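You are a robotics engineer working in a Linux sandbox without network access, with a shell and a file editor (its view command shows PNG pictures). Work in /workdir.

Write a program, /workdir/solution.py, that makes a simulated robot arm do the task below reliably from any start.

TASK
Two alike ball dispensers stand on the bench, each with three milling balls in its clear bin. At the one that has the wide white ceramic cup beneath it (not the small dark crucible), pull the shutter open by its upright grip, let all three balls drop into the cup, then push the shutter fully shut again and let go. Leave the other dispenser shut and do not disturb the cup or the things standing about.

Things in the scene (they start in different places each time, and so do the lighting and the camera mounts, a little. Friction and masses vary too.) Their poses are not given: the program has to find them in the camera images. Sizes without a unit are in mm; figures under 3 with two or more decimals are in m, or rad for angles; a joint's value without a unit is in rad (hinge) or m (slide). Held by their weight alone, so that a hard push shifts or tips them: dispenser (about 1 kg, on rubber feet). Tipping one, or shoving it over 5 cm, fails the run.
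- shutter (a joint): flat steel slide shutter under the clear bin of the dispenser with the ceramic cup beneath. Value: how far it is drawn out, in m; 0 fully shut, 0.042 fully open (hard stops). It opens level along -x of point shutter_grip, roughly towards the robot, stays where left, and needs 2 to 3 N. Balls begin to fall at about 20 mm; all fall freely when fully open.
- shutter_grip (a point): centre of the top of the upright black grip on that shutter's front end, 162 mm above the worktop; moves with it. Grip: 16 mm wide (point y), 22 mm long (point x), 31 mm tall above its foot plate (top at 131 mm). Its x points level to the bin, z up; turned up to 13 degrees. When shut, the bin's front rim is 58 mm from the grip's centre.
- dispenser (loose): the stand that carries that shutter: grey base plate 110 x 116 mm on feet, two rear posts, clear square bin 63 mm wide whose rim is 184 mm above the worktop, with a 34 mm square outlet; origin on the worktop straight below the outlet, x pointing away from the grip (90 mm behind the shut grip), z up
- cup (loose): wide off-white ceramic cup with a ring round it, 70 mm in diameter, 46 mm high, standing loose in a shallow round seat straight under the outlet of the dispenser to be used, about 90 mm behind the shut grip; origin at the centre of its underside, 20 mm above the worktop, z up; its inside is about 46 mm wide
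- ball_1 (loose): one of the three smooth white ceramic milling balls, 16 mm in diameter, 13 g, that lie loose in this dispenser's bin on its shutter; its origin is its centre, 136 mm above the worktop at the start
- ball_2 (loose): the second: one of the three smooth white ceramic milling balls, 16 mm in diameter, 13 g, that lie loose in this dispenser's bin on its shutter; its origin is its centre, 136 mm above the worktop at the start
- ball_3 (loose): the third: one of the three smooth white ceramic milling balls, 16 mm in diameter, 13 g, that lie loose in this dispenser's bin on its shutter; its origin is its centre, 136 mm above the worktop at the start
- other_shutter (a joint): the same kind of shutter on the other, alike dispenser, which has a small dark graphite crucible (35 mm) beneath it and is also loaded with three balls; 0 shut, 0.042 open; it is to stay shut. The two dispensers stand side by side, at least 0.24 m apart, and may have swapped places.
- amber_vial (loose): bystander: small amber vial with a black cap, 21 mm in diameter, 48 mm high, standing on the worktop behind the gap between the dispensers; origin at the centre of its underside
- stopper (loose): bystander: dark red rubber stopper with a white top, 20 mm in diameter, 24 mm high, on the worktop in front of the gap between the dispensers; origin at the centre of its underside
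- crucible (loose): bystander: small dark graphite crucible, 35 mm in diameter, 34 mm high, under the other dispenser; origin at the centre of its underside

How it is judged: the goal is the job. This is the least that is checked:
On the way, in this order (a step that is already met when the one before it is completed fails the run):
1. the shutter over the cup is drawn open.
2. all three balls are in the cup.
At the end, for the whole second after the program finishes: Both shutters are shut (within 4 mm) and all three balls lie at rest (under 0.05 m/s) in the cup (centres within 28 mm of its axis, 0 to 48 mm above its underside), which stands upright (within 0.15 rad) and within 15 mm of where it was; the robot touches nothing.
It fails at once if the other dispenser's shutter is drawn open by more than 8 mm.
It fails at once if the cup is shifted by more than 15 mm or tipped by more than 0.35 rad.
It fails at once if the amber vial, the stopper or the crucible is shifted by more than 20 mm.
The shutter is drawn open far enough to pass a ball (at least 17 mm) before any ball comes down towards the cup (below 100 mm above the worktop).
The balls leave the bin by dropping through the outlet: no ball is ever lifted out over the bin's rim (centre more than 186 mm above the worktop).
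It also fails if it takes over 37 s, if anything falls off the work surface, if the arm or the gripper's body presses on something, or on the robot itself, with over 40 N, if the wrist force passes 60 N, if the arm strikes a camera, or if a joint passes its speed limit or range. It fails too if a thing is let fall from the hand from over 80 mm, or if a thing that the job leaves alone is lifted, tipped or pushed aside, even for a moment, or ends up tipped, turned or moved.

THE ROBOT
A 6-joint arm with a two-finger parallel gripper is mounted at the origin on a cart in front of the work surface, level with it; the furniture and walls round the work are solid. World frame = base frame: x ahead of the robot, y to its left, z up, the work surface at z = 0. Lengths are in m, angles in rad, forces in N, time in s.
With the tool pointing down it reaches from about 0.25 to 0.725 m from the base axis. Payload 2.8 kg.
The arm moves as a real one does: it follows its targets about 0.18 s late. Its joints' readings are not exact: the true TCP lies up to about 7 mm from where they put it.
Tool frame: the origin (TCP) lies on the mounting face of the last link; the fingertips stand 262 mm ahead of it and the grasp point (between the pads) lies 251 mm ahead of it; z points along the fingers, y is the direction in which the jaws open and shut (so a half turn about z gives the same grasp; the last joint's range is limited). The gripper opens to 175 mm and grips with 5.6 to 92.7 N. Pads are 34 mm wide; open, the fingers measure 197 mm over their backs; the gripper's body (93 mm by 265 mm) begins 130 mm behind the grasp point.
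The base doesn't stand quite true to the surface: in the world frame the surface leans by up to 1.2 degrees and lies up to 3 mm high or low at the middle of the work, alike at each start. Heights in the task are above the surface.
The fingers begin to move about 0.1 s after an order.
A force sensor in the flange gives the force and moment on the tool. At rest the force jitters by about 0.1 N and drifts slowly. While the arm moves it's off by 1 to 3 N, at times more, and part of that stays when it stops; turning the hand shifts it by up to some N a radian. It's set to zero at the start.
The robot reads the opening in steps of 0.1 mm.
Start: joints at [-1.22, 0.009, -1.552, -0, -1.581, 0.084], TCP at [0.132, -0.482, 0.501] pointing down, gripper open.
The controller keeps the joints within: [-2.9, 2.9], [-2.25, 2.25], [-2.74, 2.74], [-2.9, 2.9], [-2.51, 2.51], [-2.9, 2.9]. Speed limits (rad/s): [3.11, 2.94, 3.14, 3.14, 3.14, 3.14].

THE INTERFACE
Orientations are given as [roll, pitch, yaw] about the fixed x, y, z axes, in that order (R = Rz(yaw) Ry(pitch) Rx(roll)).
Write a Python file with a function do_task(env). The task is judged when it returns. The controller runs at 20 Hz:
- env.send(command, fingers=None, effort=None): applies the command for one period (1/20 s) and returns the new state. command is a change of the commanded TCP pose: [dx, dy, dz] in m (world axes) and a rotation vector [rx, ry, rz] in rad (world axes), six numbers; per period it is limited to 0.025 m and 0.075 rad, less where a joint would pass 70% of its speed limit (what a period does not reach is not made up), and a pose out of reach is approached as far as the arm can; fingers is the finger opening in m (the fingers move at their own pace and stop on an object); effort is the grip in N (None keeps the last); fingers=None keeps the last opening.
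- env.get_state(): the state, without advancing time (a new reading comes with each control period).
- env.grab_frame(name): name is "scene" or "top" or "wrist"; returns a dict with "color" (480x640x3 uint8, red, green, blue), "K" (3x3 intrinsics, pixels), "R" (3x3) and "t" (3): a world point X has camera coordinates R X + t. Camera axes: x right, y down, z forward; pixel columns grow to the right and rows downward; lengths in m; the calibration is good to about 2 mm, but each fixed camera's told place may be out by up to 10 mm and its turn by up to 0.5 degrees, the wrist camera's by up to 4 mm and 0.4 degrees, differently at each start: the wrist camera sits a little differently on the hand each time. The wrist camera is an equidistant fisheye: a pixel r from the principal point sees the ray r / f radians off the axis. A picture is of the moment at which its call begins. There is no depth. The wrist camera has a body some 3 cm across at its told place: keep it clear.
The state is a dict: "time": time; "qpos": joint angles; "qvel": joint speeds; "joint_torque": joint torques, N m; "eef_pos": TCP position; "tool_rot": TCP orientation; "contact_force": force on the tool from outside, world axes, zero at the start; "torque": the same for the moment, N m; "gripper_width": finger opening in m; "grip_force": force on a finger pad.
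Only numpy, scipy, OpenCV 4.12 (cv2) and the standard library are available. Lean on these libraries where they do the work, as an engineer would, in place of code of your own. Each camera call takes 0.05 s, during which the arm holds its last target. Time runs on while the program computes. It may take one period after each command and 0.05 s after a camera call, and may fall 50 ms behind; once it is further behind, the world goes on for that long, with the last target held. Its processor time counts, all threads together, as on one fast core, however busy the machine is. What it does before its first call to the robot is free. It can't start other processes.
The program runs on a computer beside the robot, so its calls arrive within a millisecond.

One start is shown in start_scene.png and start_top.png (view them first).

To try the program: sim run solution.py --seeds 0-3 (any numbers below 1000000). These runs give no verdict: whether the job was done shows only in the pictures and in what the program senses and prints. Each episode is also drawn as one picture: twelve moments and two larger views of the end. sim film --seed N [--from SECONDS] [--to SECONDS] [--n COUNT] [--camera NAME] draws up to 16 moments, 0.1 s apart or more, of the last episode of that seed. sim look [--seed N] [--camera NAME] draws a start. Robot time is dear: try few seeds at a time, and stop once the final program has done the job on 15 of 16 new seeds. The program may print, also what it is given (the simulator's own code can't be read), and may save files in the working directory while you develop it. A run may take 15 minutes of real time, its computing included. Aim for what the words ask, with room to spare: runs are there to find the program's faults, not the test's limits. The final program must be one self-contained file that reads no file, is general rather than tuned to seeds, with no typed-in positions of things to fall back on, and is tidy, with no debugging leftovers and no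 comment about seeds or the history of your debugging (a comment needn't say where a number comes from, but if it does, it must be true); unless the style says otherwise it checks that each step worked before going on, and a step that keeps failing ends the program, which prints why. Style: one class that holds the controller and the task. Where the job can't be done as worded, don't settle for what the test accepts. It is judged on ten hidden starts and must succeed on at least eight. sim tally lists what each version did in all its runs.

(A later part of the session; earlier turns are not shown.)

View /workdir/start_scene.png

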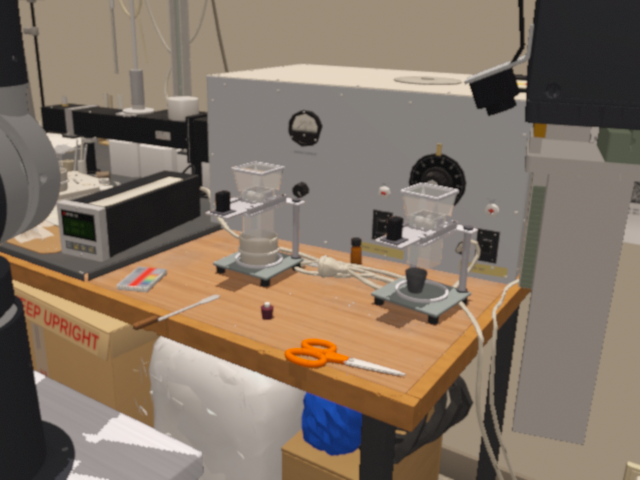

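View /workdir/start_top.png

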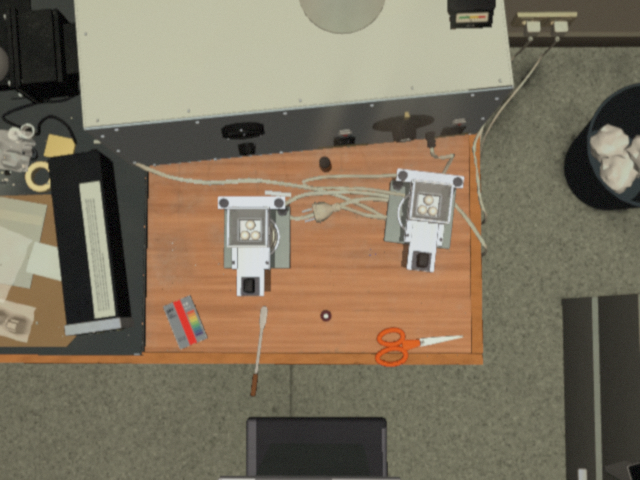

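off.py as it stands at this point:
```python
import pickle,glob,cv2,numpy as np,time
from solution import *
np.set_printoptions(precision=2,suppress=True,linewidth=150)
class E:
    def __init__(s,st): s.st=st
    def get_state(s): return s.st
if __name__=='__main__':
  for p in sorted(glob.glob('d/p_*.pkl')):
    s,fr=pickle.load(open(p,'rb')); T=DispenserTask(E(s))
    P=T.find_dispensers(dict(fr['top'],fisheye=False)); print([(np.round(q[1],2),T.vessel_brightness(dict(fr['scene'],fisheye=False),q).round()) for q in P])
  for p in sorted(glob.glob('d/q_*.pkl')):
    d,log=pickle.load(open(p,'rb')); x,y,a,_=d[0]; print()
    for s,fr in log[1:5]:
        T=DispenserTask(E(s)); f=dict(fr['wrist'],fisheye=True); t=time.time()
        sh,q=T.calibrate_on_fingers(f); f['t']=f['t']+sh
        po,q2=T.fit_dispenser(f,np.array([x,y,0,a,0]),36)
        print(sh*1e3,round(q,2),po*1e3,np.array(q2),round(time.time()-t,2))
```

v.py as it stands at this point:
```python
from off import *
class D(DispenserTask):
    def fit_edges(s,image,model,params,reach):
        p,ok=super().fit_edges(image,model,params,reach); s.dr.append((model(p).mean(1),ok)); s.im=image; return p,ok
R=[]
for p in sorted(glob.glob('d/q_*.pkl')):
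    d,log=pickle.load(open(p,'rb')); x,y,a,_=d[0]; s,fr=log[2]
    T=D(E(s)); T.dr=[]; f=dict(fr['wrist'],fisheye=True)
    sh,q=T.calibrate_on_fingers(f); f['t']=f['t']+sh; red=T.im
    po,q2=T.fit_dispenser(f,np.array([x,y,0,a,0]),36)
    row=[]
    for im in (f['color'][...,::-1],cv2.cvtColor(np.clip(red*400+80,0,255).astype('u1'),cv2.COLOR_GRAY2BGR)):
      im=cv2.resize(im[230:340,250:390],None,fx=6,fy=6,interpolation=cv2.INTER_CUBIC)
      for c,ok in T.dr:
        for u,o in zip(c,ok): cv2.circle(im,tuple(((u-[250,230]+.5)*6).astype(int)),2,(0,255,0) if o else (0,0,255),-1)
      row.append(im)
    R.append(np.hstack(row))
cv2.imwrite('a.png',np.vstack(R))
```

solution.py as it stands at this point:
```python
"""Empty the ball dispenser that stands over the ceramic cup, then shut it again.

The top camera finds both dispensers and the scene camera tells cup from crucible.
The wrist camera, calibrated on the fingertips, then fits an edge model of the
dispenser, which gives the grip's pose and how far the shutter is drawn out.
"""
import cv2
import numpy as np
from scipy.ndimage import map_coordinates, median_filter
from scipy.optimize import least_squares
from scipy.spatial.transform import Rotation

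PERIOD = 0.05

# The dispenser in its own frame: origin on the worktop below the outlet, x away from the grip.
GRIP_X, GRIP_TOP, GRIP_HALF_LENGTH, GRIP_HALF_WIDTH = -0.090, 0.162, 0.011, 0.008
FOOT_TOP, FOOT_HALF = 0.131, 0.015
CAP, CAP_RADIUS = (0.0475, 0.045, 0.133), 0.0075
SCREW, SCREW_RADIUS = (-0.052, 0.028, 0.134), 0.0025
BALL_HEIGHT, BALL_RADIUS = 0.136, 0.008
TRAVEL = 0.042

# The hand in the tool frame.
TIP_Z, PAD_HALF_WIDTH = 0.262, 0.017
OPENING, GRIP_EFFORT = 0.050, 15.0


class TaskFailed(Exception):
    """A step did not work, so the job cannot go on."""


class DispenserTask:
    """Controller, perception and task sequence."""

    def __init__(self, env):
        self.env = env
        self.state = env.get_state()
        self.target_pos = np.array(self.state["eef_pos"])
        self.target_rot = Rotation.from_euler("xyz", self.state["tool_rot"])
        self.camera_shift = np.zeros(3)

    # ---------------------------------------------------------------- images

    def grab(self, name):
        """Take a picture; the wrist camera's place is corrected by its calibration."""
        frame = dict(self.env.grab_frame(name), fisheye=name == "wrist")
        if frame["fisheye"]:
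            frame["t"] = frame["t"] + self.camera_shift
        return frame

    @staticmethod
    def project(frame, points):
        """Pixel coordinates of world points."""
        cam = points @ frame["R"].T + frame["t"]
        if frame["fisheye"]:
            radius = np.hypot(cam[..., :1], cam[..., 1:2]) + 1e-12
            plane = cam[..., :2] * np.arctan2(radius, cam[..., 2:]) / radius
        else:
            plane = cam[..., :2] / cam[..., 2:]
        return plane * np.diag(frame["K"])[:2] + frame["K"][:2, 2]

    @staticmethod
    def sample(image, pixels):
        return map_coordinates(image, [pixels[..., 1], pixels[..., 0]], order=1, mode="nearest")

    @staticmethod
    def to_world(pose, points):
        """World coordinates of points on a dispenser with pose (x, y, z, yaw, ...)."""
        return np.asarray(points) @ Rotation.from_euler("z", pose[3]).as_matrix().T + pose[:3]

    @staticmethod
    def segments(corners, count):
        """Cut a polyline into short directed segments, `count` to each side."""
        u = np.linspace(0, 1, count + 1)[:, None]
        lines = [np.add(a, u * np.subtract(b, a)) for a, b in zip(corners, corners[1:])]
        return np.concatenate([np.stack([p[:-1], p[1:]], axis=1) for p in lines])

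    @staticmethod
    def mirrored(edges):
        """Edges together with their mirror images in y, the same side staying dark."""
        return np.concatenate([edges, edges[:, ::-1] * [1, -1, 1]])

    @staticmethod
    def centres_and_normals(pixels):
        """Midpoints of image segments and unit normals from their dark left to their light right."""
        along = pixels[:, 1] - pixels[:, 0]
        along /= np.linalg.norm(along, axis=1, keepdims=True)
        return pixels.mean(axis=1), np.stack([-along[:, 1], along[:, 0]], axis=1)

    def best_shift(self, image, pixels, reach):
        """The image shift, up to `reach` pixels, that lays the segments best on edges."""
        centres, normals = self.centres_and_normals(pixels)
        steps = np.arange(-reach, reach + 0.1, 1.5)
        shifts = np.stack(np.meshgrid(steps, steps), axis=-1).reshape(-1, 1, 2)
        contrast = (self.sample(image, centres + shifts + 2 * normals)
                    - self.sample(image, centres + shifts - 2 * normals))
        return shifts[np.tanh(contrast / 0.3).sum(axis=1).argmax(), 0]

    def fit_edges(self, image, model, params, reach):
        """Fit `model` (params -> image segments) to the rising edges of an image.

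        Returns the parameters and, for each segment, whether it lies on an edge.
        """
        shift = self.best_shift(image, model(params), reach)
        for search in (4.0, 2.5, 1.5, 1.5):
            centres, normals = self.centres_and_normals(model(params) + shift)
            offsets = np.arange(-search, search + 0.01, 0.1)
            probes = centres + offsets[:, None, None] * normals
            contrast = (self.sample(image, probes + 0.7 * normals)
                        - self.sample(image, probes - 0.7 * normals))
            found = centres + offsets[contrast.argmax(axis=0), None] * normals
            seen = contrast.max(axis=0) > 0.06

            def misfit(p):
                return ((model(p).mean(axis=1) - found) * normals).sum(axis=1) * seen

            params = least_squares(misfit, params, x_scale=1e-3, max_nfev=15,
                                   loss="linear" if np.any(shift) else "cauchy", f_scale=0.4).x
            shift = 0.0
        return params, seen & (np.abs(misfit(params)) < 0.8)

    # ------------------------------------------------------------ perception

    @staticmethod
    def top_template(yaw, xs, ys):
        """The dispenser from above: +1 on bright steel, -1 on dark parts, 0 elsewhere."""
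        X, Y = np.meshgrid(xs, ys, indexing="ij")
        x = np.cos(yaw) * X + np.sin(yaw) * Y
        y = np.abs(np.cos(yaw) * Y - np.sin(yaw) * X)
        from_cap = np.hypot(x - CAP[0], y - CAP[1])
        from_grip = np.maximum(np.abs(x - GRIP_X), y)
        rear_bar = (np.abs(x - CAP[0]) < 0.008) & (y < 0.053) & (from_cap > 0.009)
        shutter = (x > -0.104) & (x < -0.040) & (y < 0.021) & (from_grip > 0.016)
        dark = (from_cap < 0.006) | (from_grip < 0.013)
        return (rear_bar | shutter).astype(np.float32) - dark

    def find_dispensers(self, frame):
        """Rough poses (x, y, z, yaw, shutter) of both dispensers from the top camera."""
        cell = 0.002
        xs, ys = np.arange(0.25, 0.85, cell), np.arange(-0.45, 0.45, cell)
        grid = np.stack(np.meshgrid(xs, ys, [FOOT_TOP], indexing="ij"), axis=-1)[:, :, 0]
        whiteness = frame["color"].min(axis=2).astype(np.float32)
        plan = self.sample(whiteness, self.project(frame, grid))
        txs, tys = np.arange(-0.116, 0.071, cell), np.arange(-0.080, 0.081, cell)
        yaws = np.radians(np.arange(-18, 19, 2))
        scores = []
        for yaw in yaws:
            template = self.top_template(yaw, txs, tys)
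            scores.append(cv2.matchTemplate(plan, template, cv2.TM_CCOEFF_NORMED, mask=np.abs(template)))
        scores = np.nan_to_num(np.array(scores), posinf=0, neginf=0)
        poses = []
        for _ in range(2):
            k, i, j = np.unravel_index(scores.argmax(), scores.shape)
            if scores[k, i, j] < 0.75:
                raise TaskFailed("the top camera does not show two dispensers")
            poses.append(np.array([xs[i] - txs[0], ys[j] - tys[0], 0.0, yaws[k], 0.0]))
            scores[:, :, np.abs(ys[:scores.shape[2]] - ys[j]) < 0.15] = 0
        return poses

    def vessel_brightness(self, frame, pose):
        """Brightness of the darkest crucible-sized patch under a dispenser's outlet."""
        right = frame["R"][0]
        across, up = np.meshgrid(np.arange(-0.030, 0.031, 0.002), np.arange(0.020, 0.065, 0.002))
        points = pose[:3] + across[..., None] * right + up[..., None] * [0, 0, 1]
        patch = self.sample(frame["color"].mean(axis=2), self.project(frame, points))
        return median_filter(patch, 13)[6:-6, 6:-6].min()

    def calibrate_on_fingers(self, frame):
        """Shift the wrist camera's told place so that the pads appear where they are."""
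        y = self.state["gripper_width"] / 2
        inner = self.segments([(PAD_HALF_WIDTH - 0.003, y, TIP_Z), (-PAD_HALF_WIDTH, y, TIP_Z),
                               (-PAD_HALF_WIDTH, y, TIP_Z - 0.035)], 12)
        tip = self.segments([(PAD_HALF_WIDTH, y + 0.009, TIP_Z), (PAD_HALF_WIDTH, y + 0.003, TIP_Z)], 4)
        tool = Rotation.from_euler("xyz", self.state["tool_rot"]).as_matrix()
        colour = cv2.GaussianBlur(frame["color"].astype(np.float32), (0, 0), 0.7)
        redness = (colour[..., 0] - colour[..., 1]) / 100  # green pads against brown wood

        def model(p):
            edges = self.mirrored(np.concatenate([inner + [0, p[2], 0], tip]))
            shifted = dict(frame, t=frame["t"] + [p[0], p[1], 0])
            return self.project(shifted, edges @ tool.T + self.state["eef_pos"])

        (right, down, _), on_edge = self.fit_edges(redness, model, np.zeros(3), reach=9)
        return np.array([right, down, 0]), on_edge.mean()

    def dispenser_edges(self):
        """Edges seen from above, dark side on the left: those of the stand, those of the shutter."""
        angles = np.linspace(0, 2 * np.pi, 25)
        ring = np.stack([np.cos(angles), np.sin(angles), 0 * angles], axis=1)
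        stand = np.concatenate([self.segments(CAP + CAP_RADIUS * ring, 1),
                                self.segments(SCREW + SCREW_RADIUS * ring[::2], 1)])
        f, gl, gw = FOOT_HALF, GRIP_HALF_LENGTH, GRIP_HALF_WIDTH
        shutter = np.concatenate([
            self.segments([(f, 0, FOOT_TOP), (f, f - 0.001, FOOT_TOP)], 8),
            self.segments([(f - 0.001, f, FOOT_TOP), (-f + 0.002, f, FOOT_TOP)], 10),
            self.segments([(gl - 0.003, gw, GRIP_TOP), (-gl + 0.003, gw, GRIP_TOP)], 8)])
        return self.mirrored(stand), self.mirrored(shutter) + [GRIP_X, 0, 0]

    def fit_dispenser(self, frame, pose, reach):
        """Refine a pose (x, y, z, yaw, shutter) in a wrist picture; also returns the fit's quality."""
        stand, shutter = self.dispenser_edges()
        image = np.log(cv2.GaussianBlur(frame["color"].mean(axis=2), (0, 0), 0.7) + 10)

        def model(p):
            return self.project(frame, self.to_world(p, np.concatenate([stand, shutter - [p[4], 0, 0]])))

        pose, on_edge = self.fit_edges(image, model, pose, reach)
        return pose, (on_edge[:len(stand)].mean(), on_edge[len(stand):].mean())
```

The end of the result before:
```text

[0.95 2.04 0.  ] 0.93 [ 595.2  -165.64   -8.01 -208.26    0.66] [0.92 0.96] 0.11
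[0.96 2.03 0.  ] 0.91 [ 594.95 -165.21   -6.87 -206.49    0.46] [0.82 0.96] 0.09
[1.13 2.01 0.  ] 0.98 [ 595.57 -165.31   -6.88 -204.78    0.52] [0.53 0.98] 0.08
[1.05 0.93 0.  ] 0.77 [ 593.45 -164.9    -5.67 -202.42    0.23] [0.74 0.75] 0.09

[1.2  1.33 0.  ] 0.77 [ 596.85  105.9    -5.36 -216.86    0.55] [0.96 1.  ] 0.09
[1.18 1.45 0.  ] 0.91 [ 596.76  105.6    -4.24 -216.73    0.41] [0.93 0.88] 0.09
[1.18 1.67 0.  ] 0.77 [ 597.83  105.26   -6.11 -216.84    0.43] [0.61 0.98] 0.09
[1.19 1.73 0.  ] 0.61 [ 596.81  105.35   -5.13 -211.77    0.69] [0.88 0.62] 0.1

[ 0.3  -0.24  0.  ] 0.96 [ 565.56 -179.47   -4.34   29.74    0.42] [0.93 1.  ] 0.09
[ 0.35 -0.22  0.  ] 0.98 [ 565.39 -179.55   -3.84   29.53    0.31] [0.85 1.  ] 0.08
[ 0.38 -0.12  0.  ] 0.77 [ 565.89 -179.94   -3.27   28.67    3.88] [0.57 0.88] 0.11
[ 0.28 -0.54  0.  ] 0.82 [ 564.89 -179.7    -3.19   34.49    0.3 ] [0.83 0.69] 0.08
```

```bash
cd /workdir; cat > tri.py <<'E'
from off import *
import sys
for p in sorted(glob.glob('d/q_*.pkl')):
    d,log=pickle.load(open(p,'rb')); x,y,a,_=d[0]
    T=DispenserTask(E(log[2][0])); f=dict(log[2][1]['wrist'],fisheye=True); sh,q=T.calibrate_on_fingers(f); f['t']=f['t']+sh
    po,_=T.fit_dispenser(f,np.array([x,y,0,a,0]),36)
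    fs=[dict(l[1]['wrist'],fisheye=True,t=l[1]['wrist']['t']+sh) for l in log[1:5]]
    st,shu=T.dispenser_edges()
    for name,e in dict(capL=st[:24],capR=st[36:60],scrL=st[24:36],scrR=st[60:],foot=np.r_[shu[:18],shu[26:44]],grip=np.r_[shu[18:26],shu[44:]]).items():
        obs=[]
        for f in fs:
            im=cv2.GaussianBlur(f['color'].mean(2),(0,0),.7)/100
            m=lambda q:T.project(f,T.to_world(po,e))+q[:2]*1e3+q[2]*1e3*T.centres_and_normals(T.project(f,T.to_world(po,e)))[1][:,None]
            q,ok=T.fit_edges(im,m,np.zeros(3),3); obs.append((T.project(f,T.to_world(po,e.mean((0,1))))+q[:2]*1e3,ok.mean()))
        r=least_squares(lambda d:np.concatenate([(T.project(f,T.to_world(po,e.mean((0,1))+d))-o[0])*o[1]**2 for f,o in zip(fs,obs)]),np.zeros(3))
        print(name,r.x*1e3,np.abs(r.fun).max().round(2),np.array([o[1] for o in obs]))
E
python3 tri.py
```

```text
capL [-0.09 -0.2   0.39] 0.39 [1.   0.88 0.83 0.88]
capR [ 0.07 -0.55 -0.97] 0.46 [1.   1.   0.79 0.83]
scrL [ 0.84 -1.05  5.42] 0.88 [1. 1. 1. 1.]
scrR [1.06 1.01 7.54] 0.51 [1. 1. 1. 1.]
foot [ 0.66 -0.01  5.3 ] 0.58 [1.   0.97 0.94 1.  ]
grip [0. 0. 0.] 0.0 [0. 0. 0. 0.]
capL [-0.4  -0.06  1.77] 0.41 [1.   0.96 0.79 1.  ]
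capR [ 0.05  0.04 -0.77] 0.31 [1.   1.   0.79 0.79]
scrL [ 1.13 -0.94  8.28] 0.31 [1. 1. 1. 1.]
scrR [1.24 1.18 8.25] 0.26 [1.   1.   0.83 1.  ]
foot [1.01 0.16 6.58] 0.4 [1.   1.   1.   0.92]
grip [ 832.8    10.61 -449.95] 0.0 [0.  0.  0.5 0. ]
capL [ 0.18  0.27 -0.71] 0.29 [0.96 0.88 0.71 1.  ]
capR [-0.17 -0.07  0.87] 0.48 [1.   1.   1.   0.71]
scrL [ 0.87 -1.08  6.04] 0.85 [1. 1. 1. 1.]
scrR [1.15 0.84 8.03] 0.49 [1. 1. 1. 1.]
foot [ 0.86 -0.13  6.91] 0.28 [1.   1.   0.97 0.94]
grip [191.4    4.17 -90.72] 0.0 [0.   0.   0.06 0.  ]
```

```bash
cd /workdir; python3 - <<'E'
s=open('solution.py').read()
s=s.replace("(0.0475, 0.045, 0.133)","(0.0466, 0.045, 0.127)").replace("(-0.052, 0.028, 0.134)","(-0.0518, 0.027, 0.135)")
s=s.replace('''            self.segments([(gl - 0.003, gw, GRIP_TOP), (-gl + 0.003, gw, GRIP_TOP)], 8)])''','''            self.segments([(gl, 0, FOOT_TOP), (gl, gw - 0.003, FOOT_TOP)], 4),
            self.segments([(gl - 0.003, gw, GRIP_TOP - 0.002), (-gl + 0.003, gw, GRIP_TOP - 0.002)], 8),
            self.segments([(-gl, gw - 0.003, GRIP_TOP - 0.002), (-gl, 0, GRIP_TOP - 0.002)], 4)])''')
s+='''
    # ---------------------------------------------------------------- motion

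    def step(self, move=(0, 0, 0), turn=(0, 0, 0), **fingers):
        self.state = self.env.send(np.concatenate([move, turn]), **fingers)
        self.target_pos = self.target_pos + move
        self.target_rot = Rotation.from_rotvec(turn) * self.target_rot

    def wait(self, seconds, **fingers):
        for _ in range(round(seconds / PERIOD)):
            self.step(**fingers)

    @staticmethod
    def shares(seconds):
        """The share of a smooth move that falls to each period."""
        u = np.linspace(0, 1, round(seconds / PERIOD) + 1)
        return np.diff(u * u * (3 - 2 * u))

    def move_to(self, pos, rot, seconds, **fingers):
        move, turn = pos - self.target_pos, (rot * self.target_rot.inv()).as_rotvec()
        for share in self.shares(seconds):
            self.step(share * move, share * turn, **fingers)
        self.wait(0.45)

    def hand_pose(self, pose, tip_height):
        """TCP pose with the fingers pointing down astride the grip, their tips at a height."""
        pos = self.to_world(pose, [GRIP_X - pose[4] - 0.003, 0, tip_height + TIP_Z])
        return pos, Rotation.from_euler("xyz", [np.pi, 0, pose[3]])

    def run(self):
        top, scene = self.grab("top"), self.grab("scene")
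        poses = self.find_dispensers(top)
        b = [self.vessel_brightness(scene, p) for p in poses]
        pose = poses[int(np.argmax(b))]
        print(b, pose)
        self.move_to(*self.hand_pose(pose, GRIP_TOP + 0.05), 2.6, fingers=OPENING)
        self.camera_shift, q = self.calibrate_on_fingers(self.grab("wrist"))
        pose, q2 = self.fit_dispenser(self.grab("wrist"), pose, 36)
        print(self.camera_shift*1e3, q, pose*1e3, q2)
        self.move_to(*self.hand_pose(pose, GRIP_TOP + 0.02), 0.7)
        sh, q = self.calibrate_on_fingers(self.grab("wrist"))
        self.camera_shift += sh
        pose, q2 = self.fit_dispenser(self.grab("wrist"), pose, 6)
        print(self.camera_shift*1e3, q, pose*1e3, q2)
        self.move_to(*self.hand_pose(pose, FOOT_TOP + 0.011), 1.0, fingers=0.030)
        self.mark(pose, 'pre')
        self.wait(1.0, fingers=0.0, effort=GRIP_EFFORT)
        self.mark(pose, 'held')
        p0 = self.target_pos.copy(); ex = self.target_rot.as_matrix()[:, 0]
        self.move_to(p0 - 0.040 * ex, self.target_rot, 2.5)
        self.mark(pose + [0,0,0,0,.04], 'open')
        self.wait(1.0)
        self.mark(pose + [0,0,0,0,.04], 'open2')
        self.move_to(p0, self.target_rot, 2.0)
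        self.mark(pose, 'shut')
        self.wait(0.6, fingers=OPENING)
        self.move_to(*self.hand_pose(pose, GRIP_TOP + 0.02), 0.8)
        self.mark(pose, 'end')
        self.move_to(self.target_pos + [0, 0.06, 0.01], self.target_rot, 0.8)
        self.mark(pose, 'side')

    def mark(self, pose, name):
        self.grab("scene")
        p, q = self.fit_dispenser(self.grab("wrist"), pose, 3)
        print(name, self.state["time"], p*1e3, q, self.state["gripper_width"], self.state["grip_force"])


def do_task(env):
    try:
        DispenserTask(env).run()
    except TaskFailed as failure:
        print(f"Stopped: {failure}.")
'''
open('solution.py','w').write(s)
E
python3 off.py | tail -15
cat > wrap.txt <<'E'

_do=do_task
def do_task(env):
    import pickle,time
    np.set_printoptions(precision=2,suppress=True,linewidth=150,legacy='1.25')
    class W:
        S=[];F=[]
        def get_state(s): return env.get_state()
        def send(s,c,**k):
            r=env.send(c,**k); s.S.append((np.array(c),r)); return r
        def grab_frame(s,n):
            f=env.grab_frame(n); s.F.append((n,env.get_state(),f)); return f
    w=W()
    try: _do(w)
    finally:
        n='d/r_%d.pkl'%(time.time()*1000); print(n); pickle.dump((w.S,w.F),open(n,'wb'))
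E
cat solution.py wrap.txt > dev.py; sim run dev.py --seeds 0-1
```

```text

[0.95 2.04 0.  ] 0.93 [ 596.02 -165.74   -1.84 -207.93    0.34] [0.97 0.88] 0.09
[0.96 2.03 0.  ] 0.91 [ 595.8  -165.4    -1.28 -206.69    0.12] [0.86 0.85] 0.08
[1.13 2.01 0.  ] 0.98 [ 595.71 -165.55    0.57 -206.1     0.27] [0.75 0.84] 0.09
[1.05 0.93 0.  ] 0.77 [ 594.33 -164.63    0.46 -205.41   -0.11] [0.82 0.68] 0.1

[1.2  1.33 0.  ] 0.77 [ 597.75  105.63    0.15 -216.33    0.45] [0.93 0.99] 0.07
[1.18 1.45 0.  ] 0.91 [ 597.64  105.31    1.26 -216.19    0.2 ] [0.92 0.91] 0.07
[1.18 1.67 0.  ] 0.77 [ 597.79  105.33    1.98 -215.83   -0.22] [0.74 0.88] 0.07
[1.19 1.73 0.  ] 0.61 [ 597.67  105.43    0.82 -215.68    0.37] [0.89 0.59] 0.07

[ 0.3  -0.24  0.  ] 0.96 [ 566.44 -179.5     1.48   30.78    0.39] [0.88 0.93] 0.1
[ 0.35 -0.22  0.  ] 0.98 [ 566.18 -179.61    1.97   30.15    0.06] [0.92 0.99] 0.08
[ 0.38 -0.12  0.  ] 0.77 [ 566.25 -179.91    3.06   29.76   -0.11] [0.72 0.99] 0.08
[ 0.28 -0.54  0.  ] 0.82 [ 565.6  -179.42    3.17   31.38   -0.03] [0.89 0.63] 0.07
seed 0: ran (18.65 s, 0.2 s of it while the program computed)
  peaks (forces smoothed over 0.04 s; joint_speed as a share of its limit): {'wrist_N': 15.7, 'joint_speed': 0.36}
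  printed:
    [145.32125385898604, 76.44061017399257] [ 0.6   0.1   0.   -0.21  0.  ]
    [1.2  1.58 0.  ] 0.8392857142857143 [ 597.98  105.58    0.86 -215.88    0.32] (0.9583333333333334, 0.8382352941176471)
    [1.16 1.42 0.  ] 0.875 [ 597.62  105.27    1.25 -216.54    0.1 ] (0.875, 0.8382352941176471)
    pre 6.15 [ 597.48  105.      1.95 -215.81    0.23] (0.7638888888888888, 0.9558823529411765) 0.030044 0.0
    held 7.25 [ 597.43  105.36    2.24 -221.76    0.11] (0.7916666666666666, 0.5588235294117647) 0.016008 14.990698993206024
    open 10.3 [ 596.98  105.46    2.71 -218.87   38.95] (0.5694444444444444, 0.5441176470588235) 0.016008 15.019450038671494
    open2 11.4 [ 596.95  105.43    2.85 -219.03   38.97] (0.5972222222222222, 0.5294117647058824) 0.016008 15.021948516368866
    shut 13.95 [ 597.69  105.68    2.56 -221.62   -0.01] (0.8194444444444444, 0.5441176470588235) 0.016008 15.024068355560303
    end 15.9 [ 597.94  105.76    1.36 -221.28    0.12] (0.8194444444444444, 0.8823529411764706) 0.049996 0.0
    side 17.25 [ 597.37  106.21    1.2  -219.83   -0.11] (0.7638888888888888, 0.8823529411764706) 0.049996 0.0
    d/r_1799215047680.pkl
seed 1: ran (18.9 s, 0.45 s of it while the program computed)
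  peaks (forces smoothed over 0.04 s; joint_speed as a share of its limit): {'wrist_N': 14.86, 'joint_speed': 0.19}
  printed:
    [117.99628606313524, 66.18383104693444] [ 0.57 -0.17  0.    0.21  0.  ]
    [-2.4   1.04  0.  ] 0.8392857142857143 [ 578.77 -180.17    1.4   193.76   -0.18] (0.8888888888888888, 1.0)
    [-2.47  1.03  0.  ] 0.8214285714285714 [ 578.73 -180.23    1.52  194.21   -0.19] (0.875, 0.9411764705882353)
    pre 6.325 [ 578.72 -180.32    2.12  193.37   -0.16] (0.6805555555555556, 0.8235294117647058) 0.030044 0.0
    held 7.425 [ 578.67 -180.21    2.32  190.66   -0.25] (0.6666666666666666, 0.5588235294117647) 0.015892 15.000056773424149
    open 10.475 [ 578.64 -180.59    2.74  190.55   39.12] (0.6111111111111112, 0.5294117647058824) 0.015892 14.991486668586731
    open2 11.575 [ 578.6  -180.58    3.    189.25   39.41] (0.625, 0.5294117647058824) 0.015892 14.993555545806885
    shut 14.125 [ 578.72 -180.16    2.41  190.47   -0.29] (0.6805555555555556, 0.5588235294117647) 0.015892 14.99078169465065
    end 16.075 [ 578.71 -180.15    1.73  193.25   -0.28] (0.875, 0.9264705882352942) 0.049996 0.0
    side 17.425 [ 578.61 -179.65    2.24  193.97   -0.86] (0.8194444444444444, 0.5294117647058824) 0.049996 0.0
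    d/r_1799215047598.pkl
seed 0 drawn, picture: /workdir/pics/film_11_0.png
seed 1 drawn, picture: /workdir/pics/film_11_1.png
2 run
```

```bash
cd /workdir; cat > show.py <<'E'
import pickle,sys,cv2,numpy as np
from scipy.spatial.transform import Rotation as Ro
import matplotlib; matplotlib.use('Agg'); import matplotlib.pyplot as plt
fig,ax=plt.subplots(len(sys.argv)-1,1,figsize=(16,4*(len(sys.argv)-1)),squeeze=False)
for a,p in zip(ax[:,0],sys.argv[1:]):
    S,F=pickle.load(open(p,'rb')); t=np.array([s['time'] for c,s in S]); R=Ro.from_euler('xyz',S[-1][1]['tool_rot']).as_matrix()
    f=np.array([s['contact_force'] for c,s in S])@R*[1,-1,-1]; x=np.array([s['eef_pos'] for c,s in S])@R
    k=np.argmax([s['grip_force']>1 for c,s in S]); f-=f[k-8:k-3].mean(0)
    a.plot(t,f); a.plot(t,(x[:,0]-x[k,0])*100,'k'); a.set_xlim(4,t[-1]); a.grid(); a.legend('xyz')
plt.tight_layout(); plt.savefig('b.png',dpi=90)
E
python3 show.py d/r_1799215047680.pkl d/r_1799215047598.pkl
cat > v.py <<'E'
import pickle,sys,cv2,numpy as np
R=[]
for p in sys.argv[1:]:
    S,F=pickle.load(open(p,'rb'))
    W=[f['color'] for n,s,f in F if n=='wrist'][4:]; C=[f['color'] for n,s,f in F if n=='scene'][1:]
    R.append(np.hstack([cv2.resize(W[i][10:330,220:420,::-1],None,fx=2,fy=2,interpolation=cv2.INTER_CUBIC) for i in (1,2,3,5,6)]))
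    x=170 if p==sys.argv[1] else 350
    R.append(np.hstack([cv2.resize(C[i][150:330,x:x+133,::-1],(400,540),interpolation=cv2.INTER_CUBIC) for i in (0,1,2,4,5)]))
cv2.imwrite('a.png',np.vstack(R))
E
python3 v.py d/r_1799215047680.pkl d/r_1799215047598.pkl
```

View /workdir/a.png

View /workdir/b.png

```text
Traceback (most recent call last):
  File "/workdir/show.py", line 3, in <module>
    import matplotlib; matplotlib.use('Agg'); import matplotlib.pyplot as plt
    ^^^^^^^^^^^^^^^^^
ModuleNotFoundError: No module named 'matplotlib'
```

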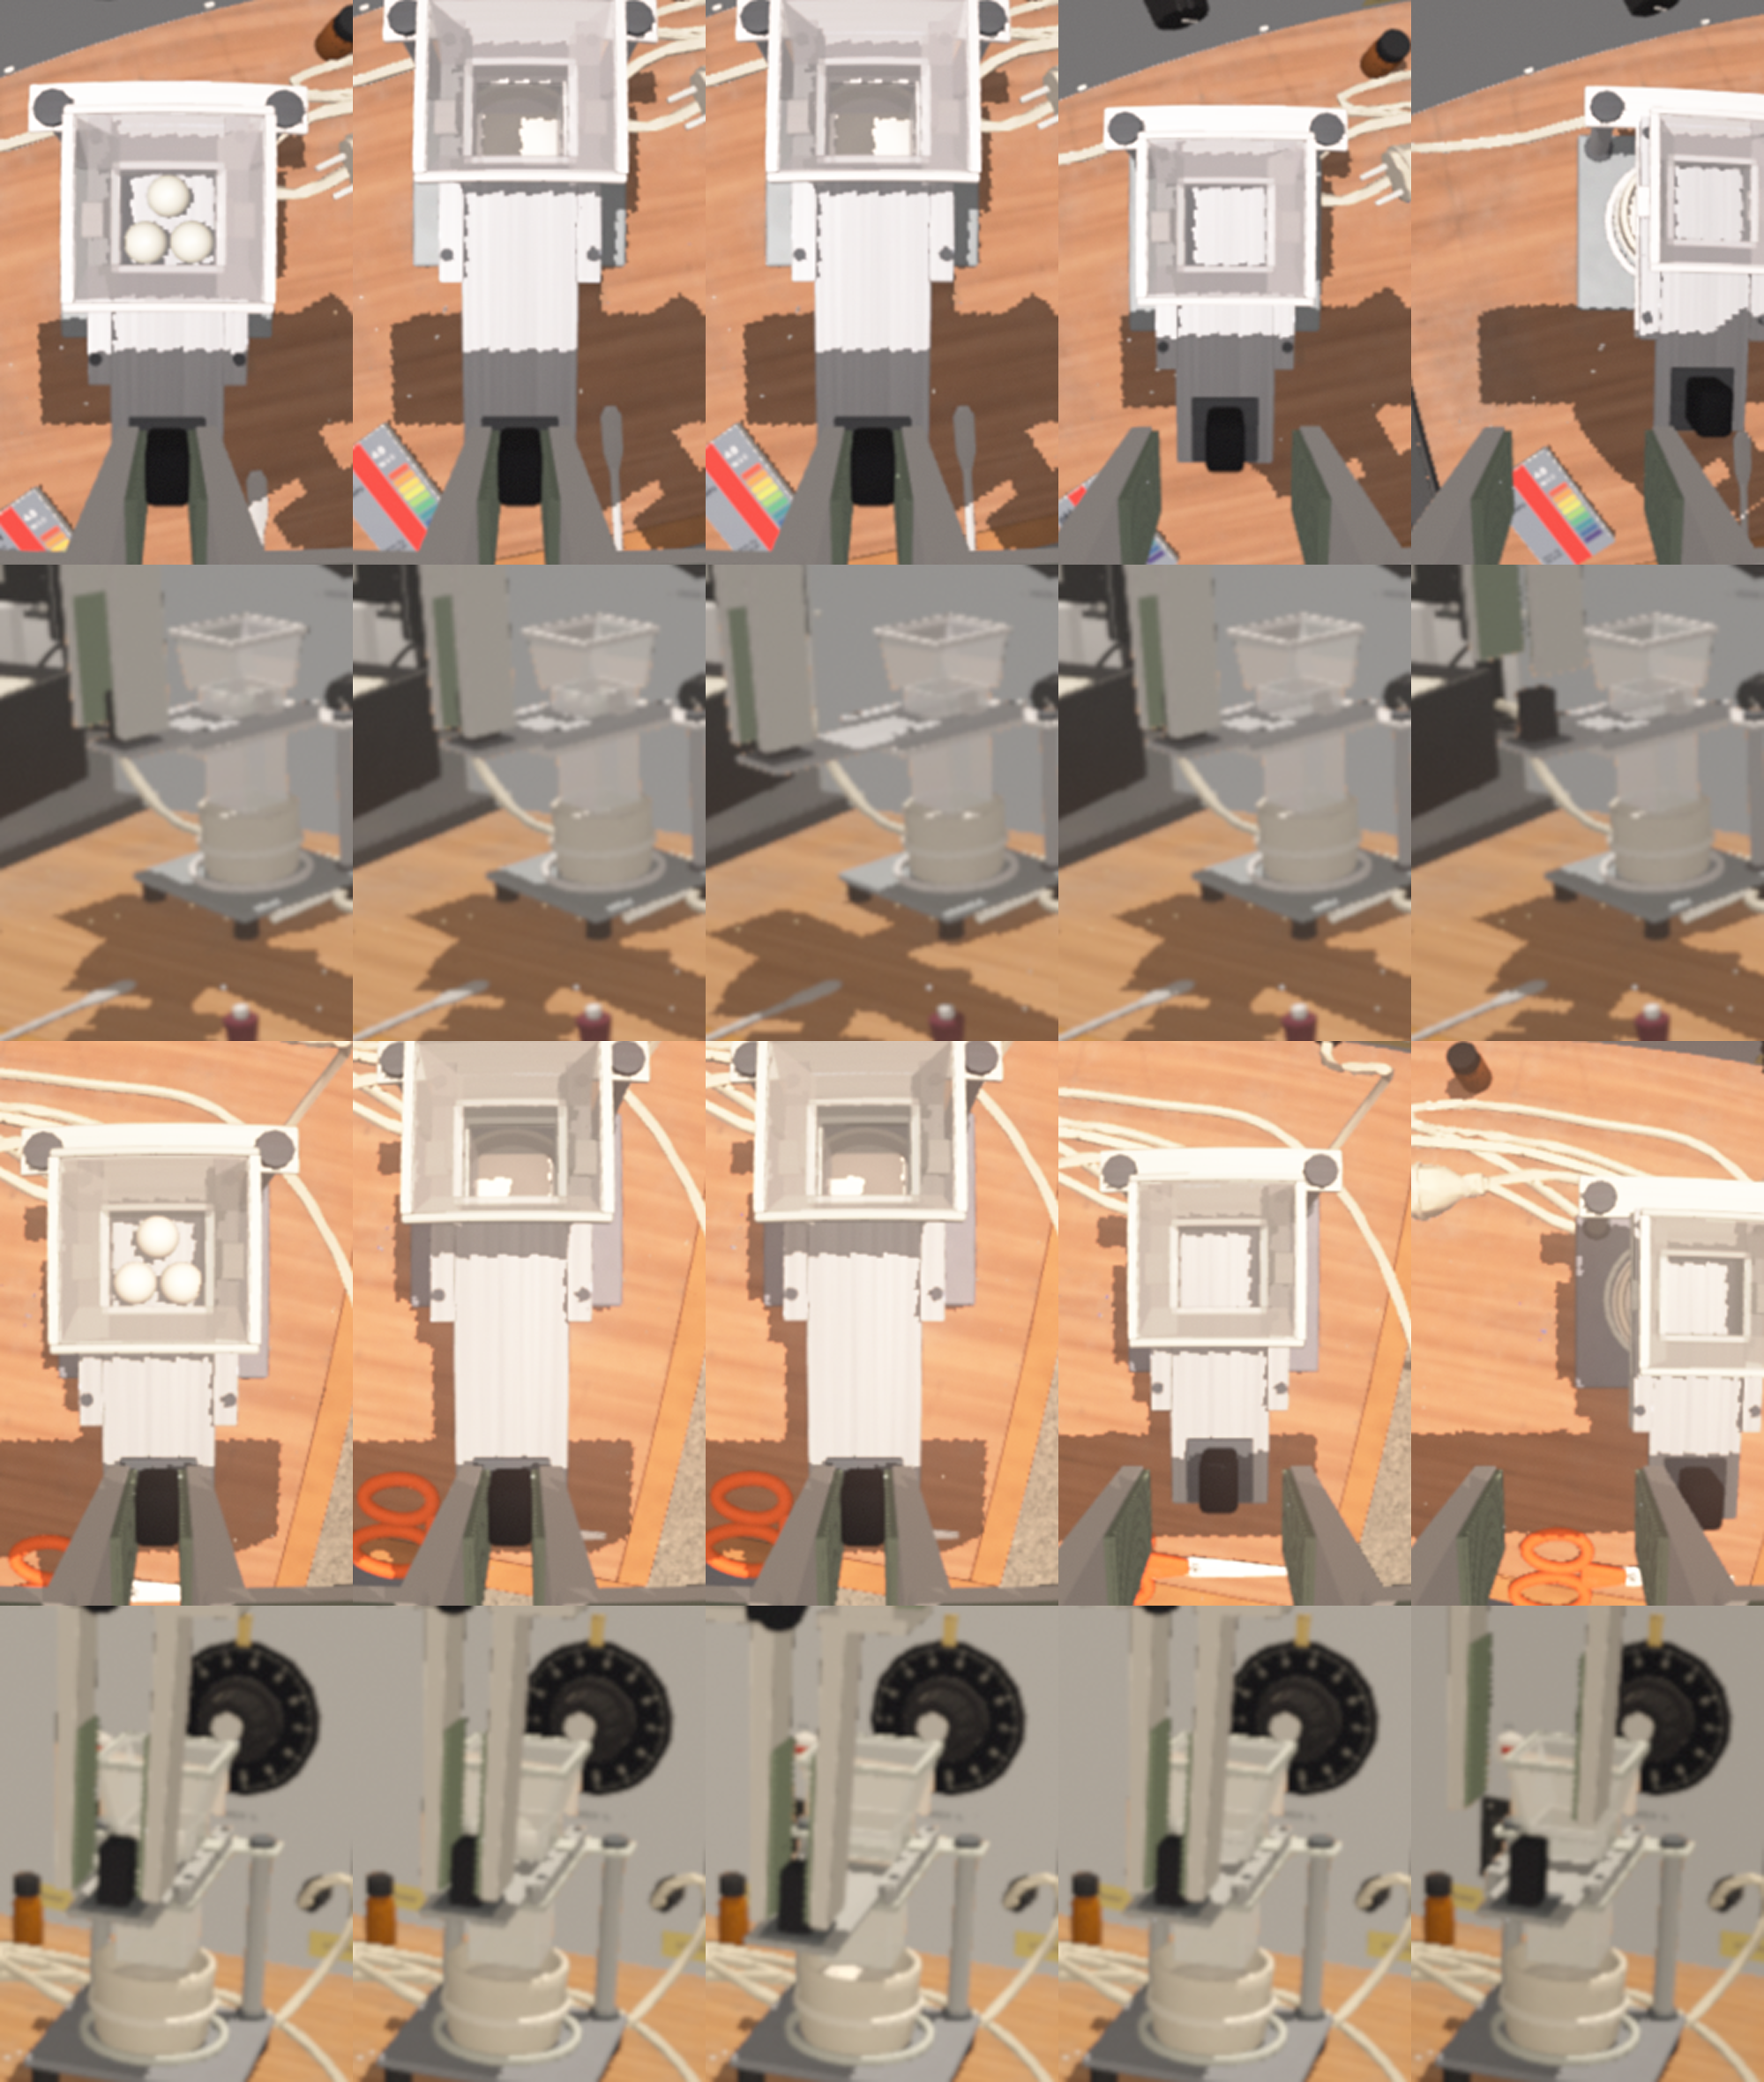

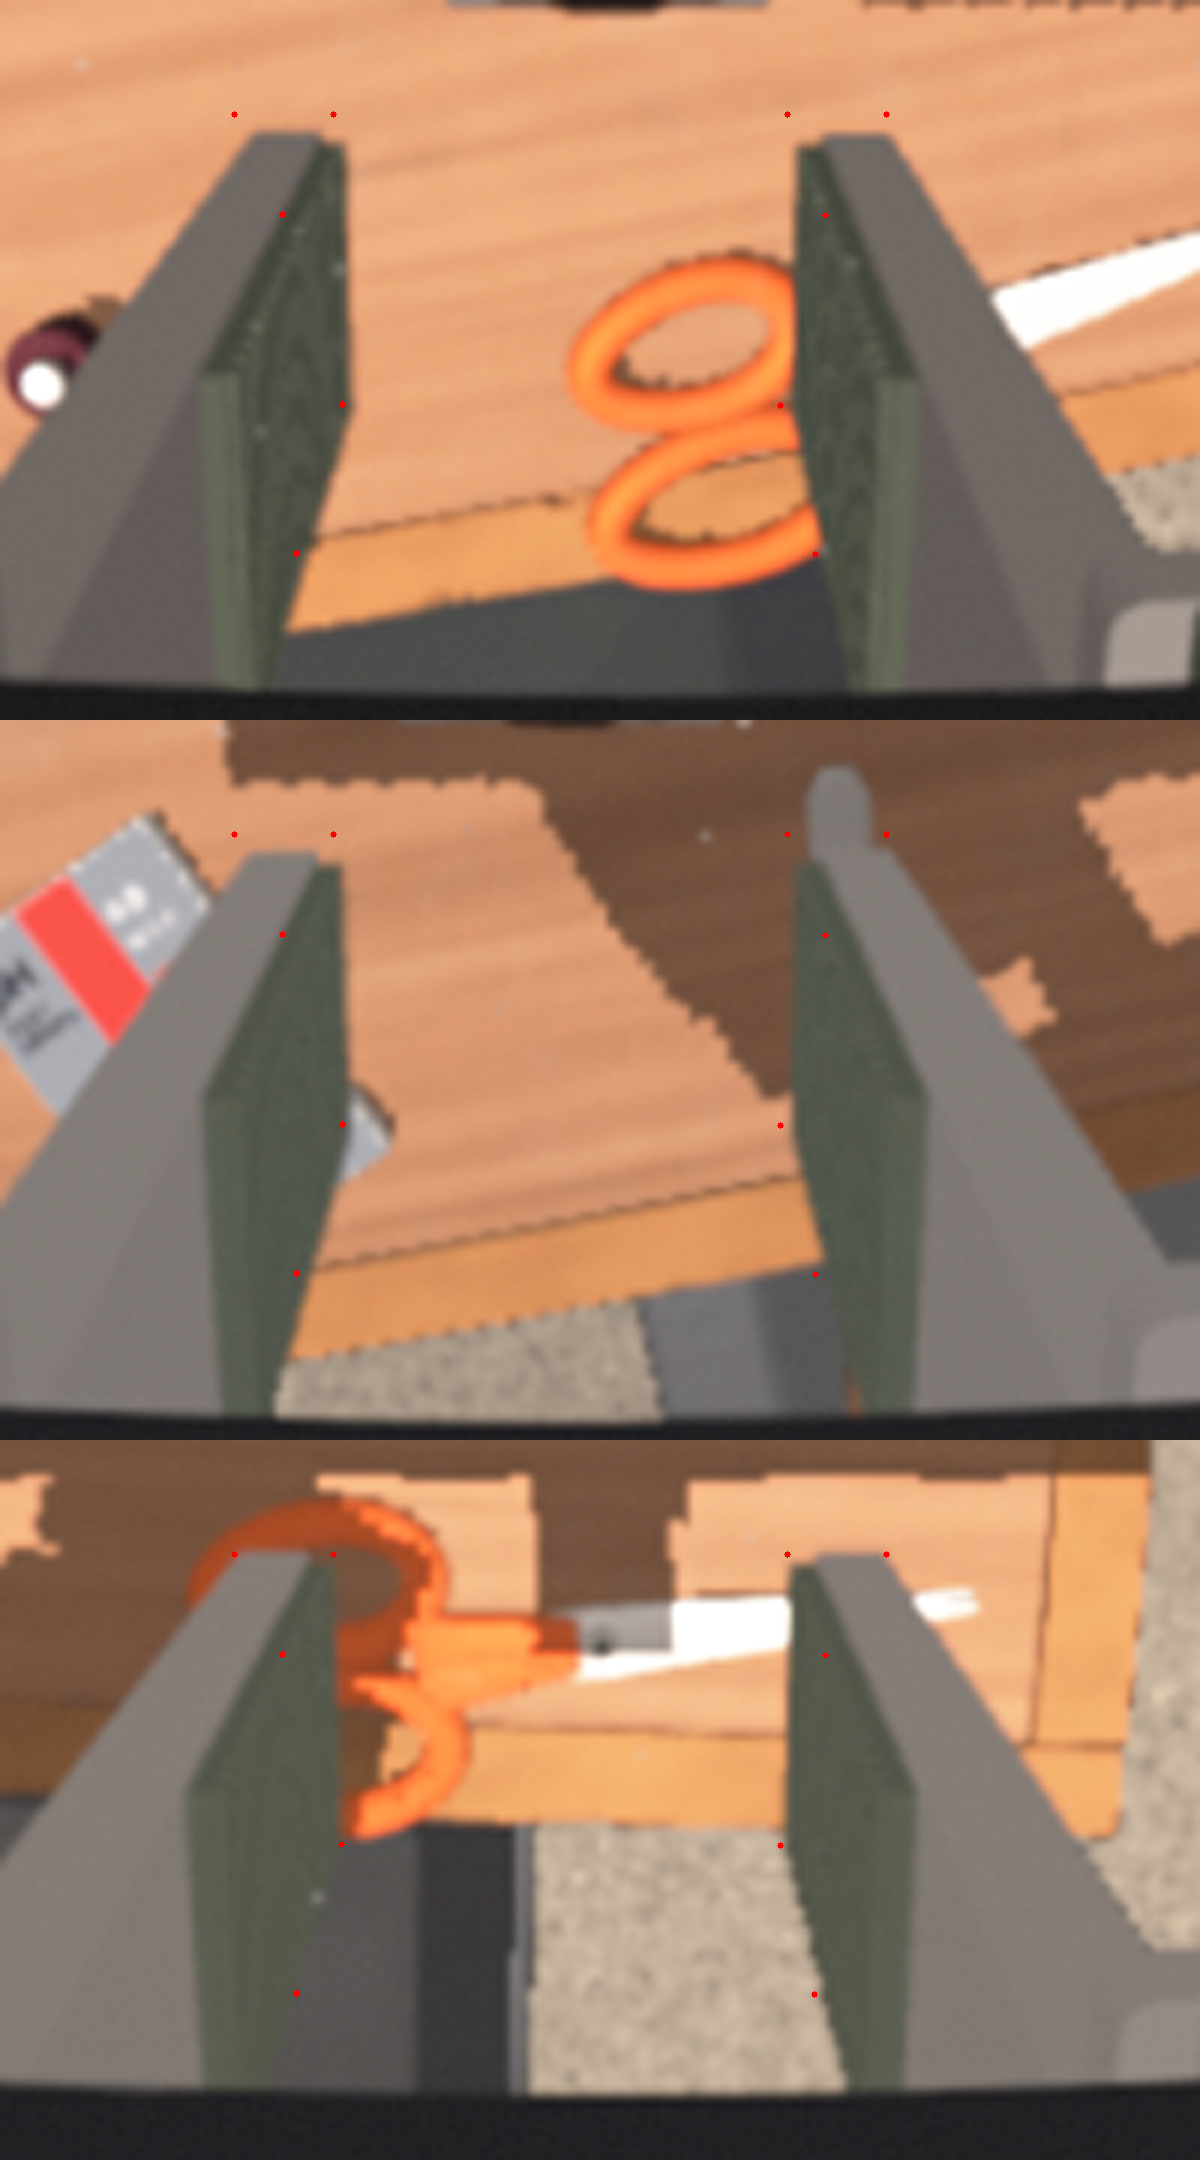

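```bash
cd /workdir; cat > show.py <<'E'
import pickle,sys,cv2,numpy as np
from scipy.spatial.transform import Rotation as Ro
O=[]
for p in sys.argv[1:]:
    S,F=pickle.load(open(p,'rb')); t=np.array([s['time'] for c,s in S]); R=Ro.from_euler('xyz',S[-1][1]['tool_rot']).as_matrix()
    f=np.array([s['contact_force'] for c,s in S])@R*[1,-1,-1]; x=np.array([s['eef_pos'] for c,s in S])@R
    k=np.argmax([s['grip_force']>1 for c,s in S]); f-=f[k-8:k-3].mean(0)
    im=np.full((400,1600,3),255,'u1'); X=(t-4)/(t[-1]-4)*1600
    for v in range(-15,16,5): cv2.line(im,(0,200-v*12),(1600,200-v*12),(200,200,200)); cv2.putText(im,str(v),(0,200-v*12),0,.4,(0,0,0))
    for v in range(5,int(t[-1])+1): cv2.putText(im,str(v),(int((v-4)/(t[-1]-4)*1600),395),0,.4,(0,0,0))
    for y,c in zip([*f.T,(x[:,0]-x[k,0])*300,np.array([s['gripper_width'] for c,s in S])*300],[(0,0,255),(0,160,0),(255,0,0),(0,0,0),(160,160,160)]):
        cv2.polylines(im,[np.c_[X,200-y*12].astype('i4')],False,c,1,cv2.LINE_AA)
    O.append(im)
cv2.imwrite('b.png',np.vstack(O))
E
python3 show.py d/r_1799215047680.pkl d/r_1799215047598.pkl
```

View /workdir/b.png

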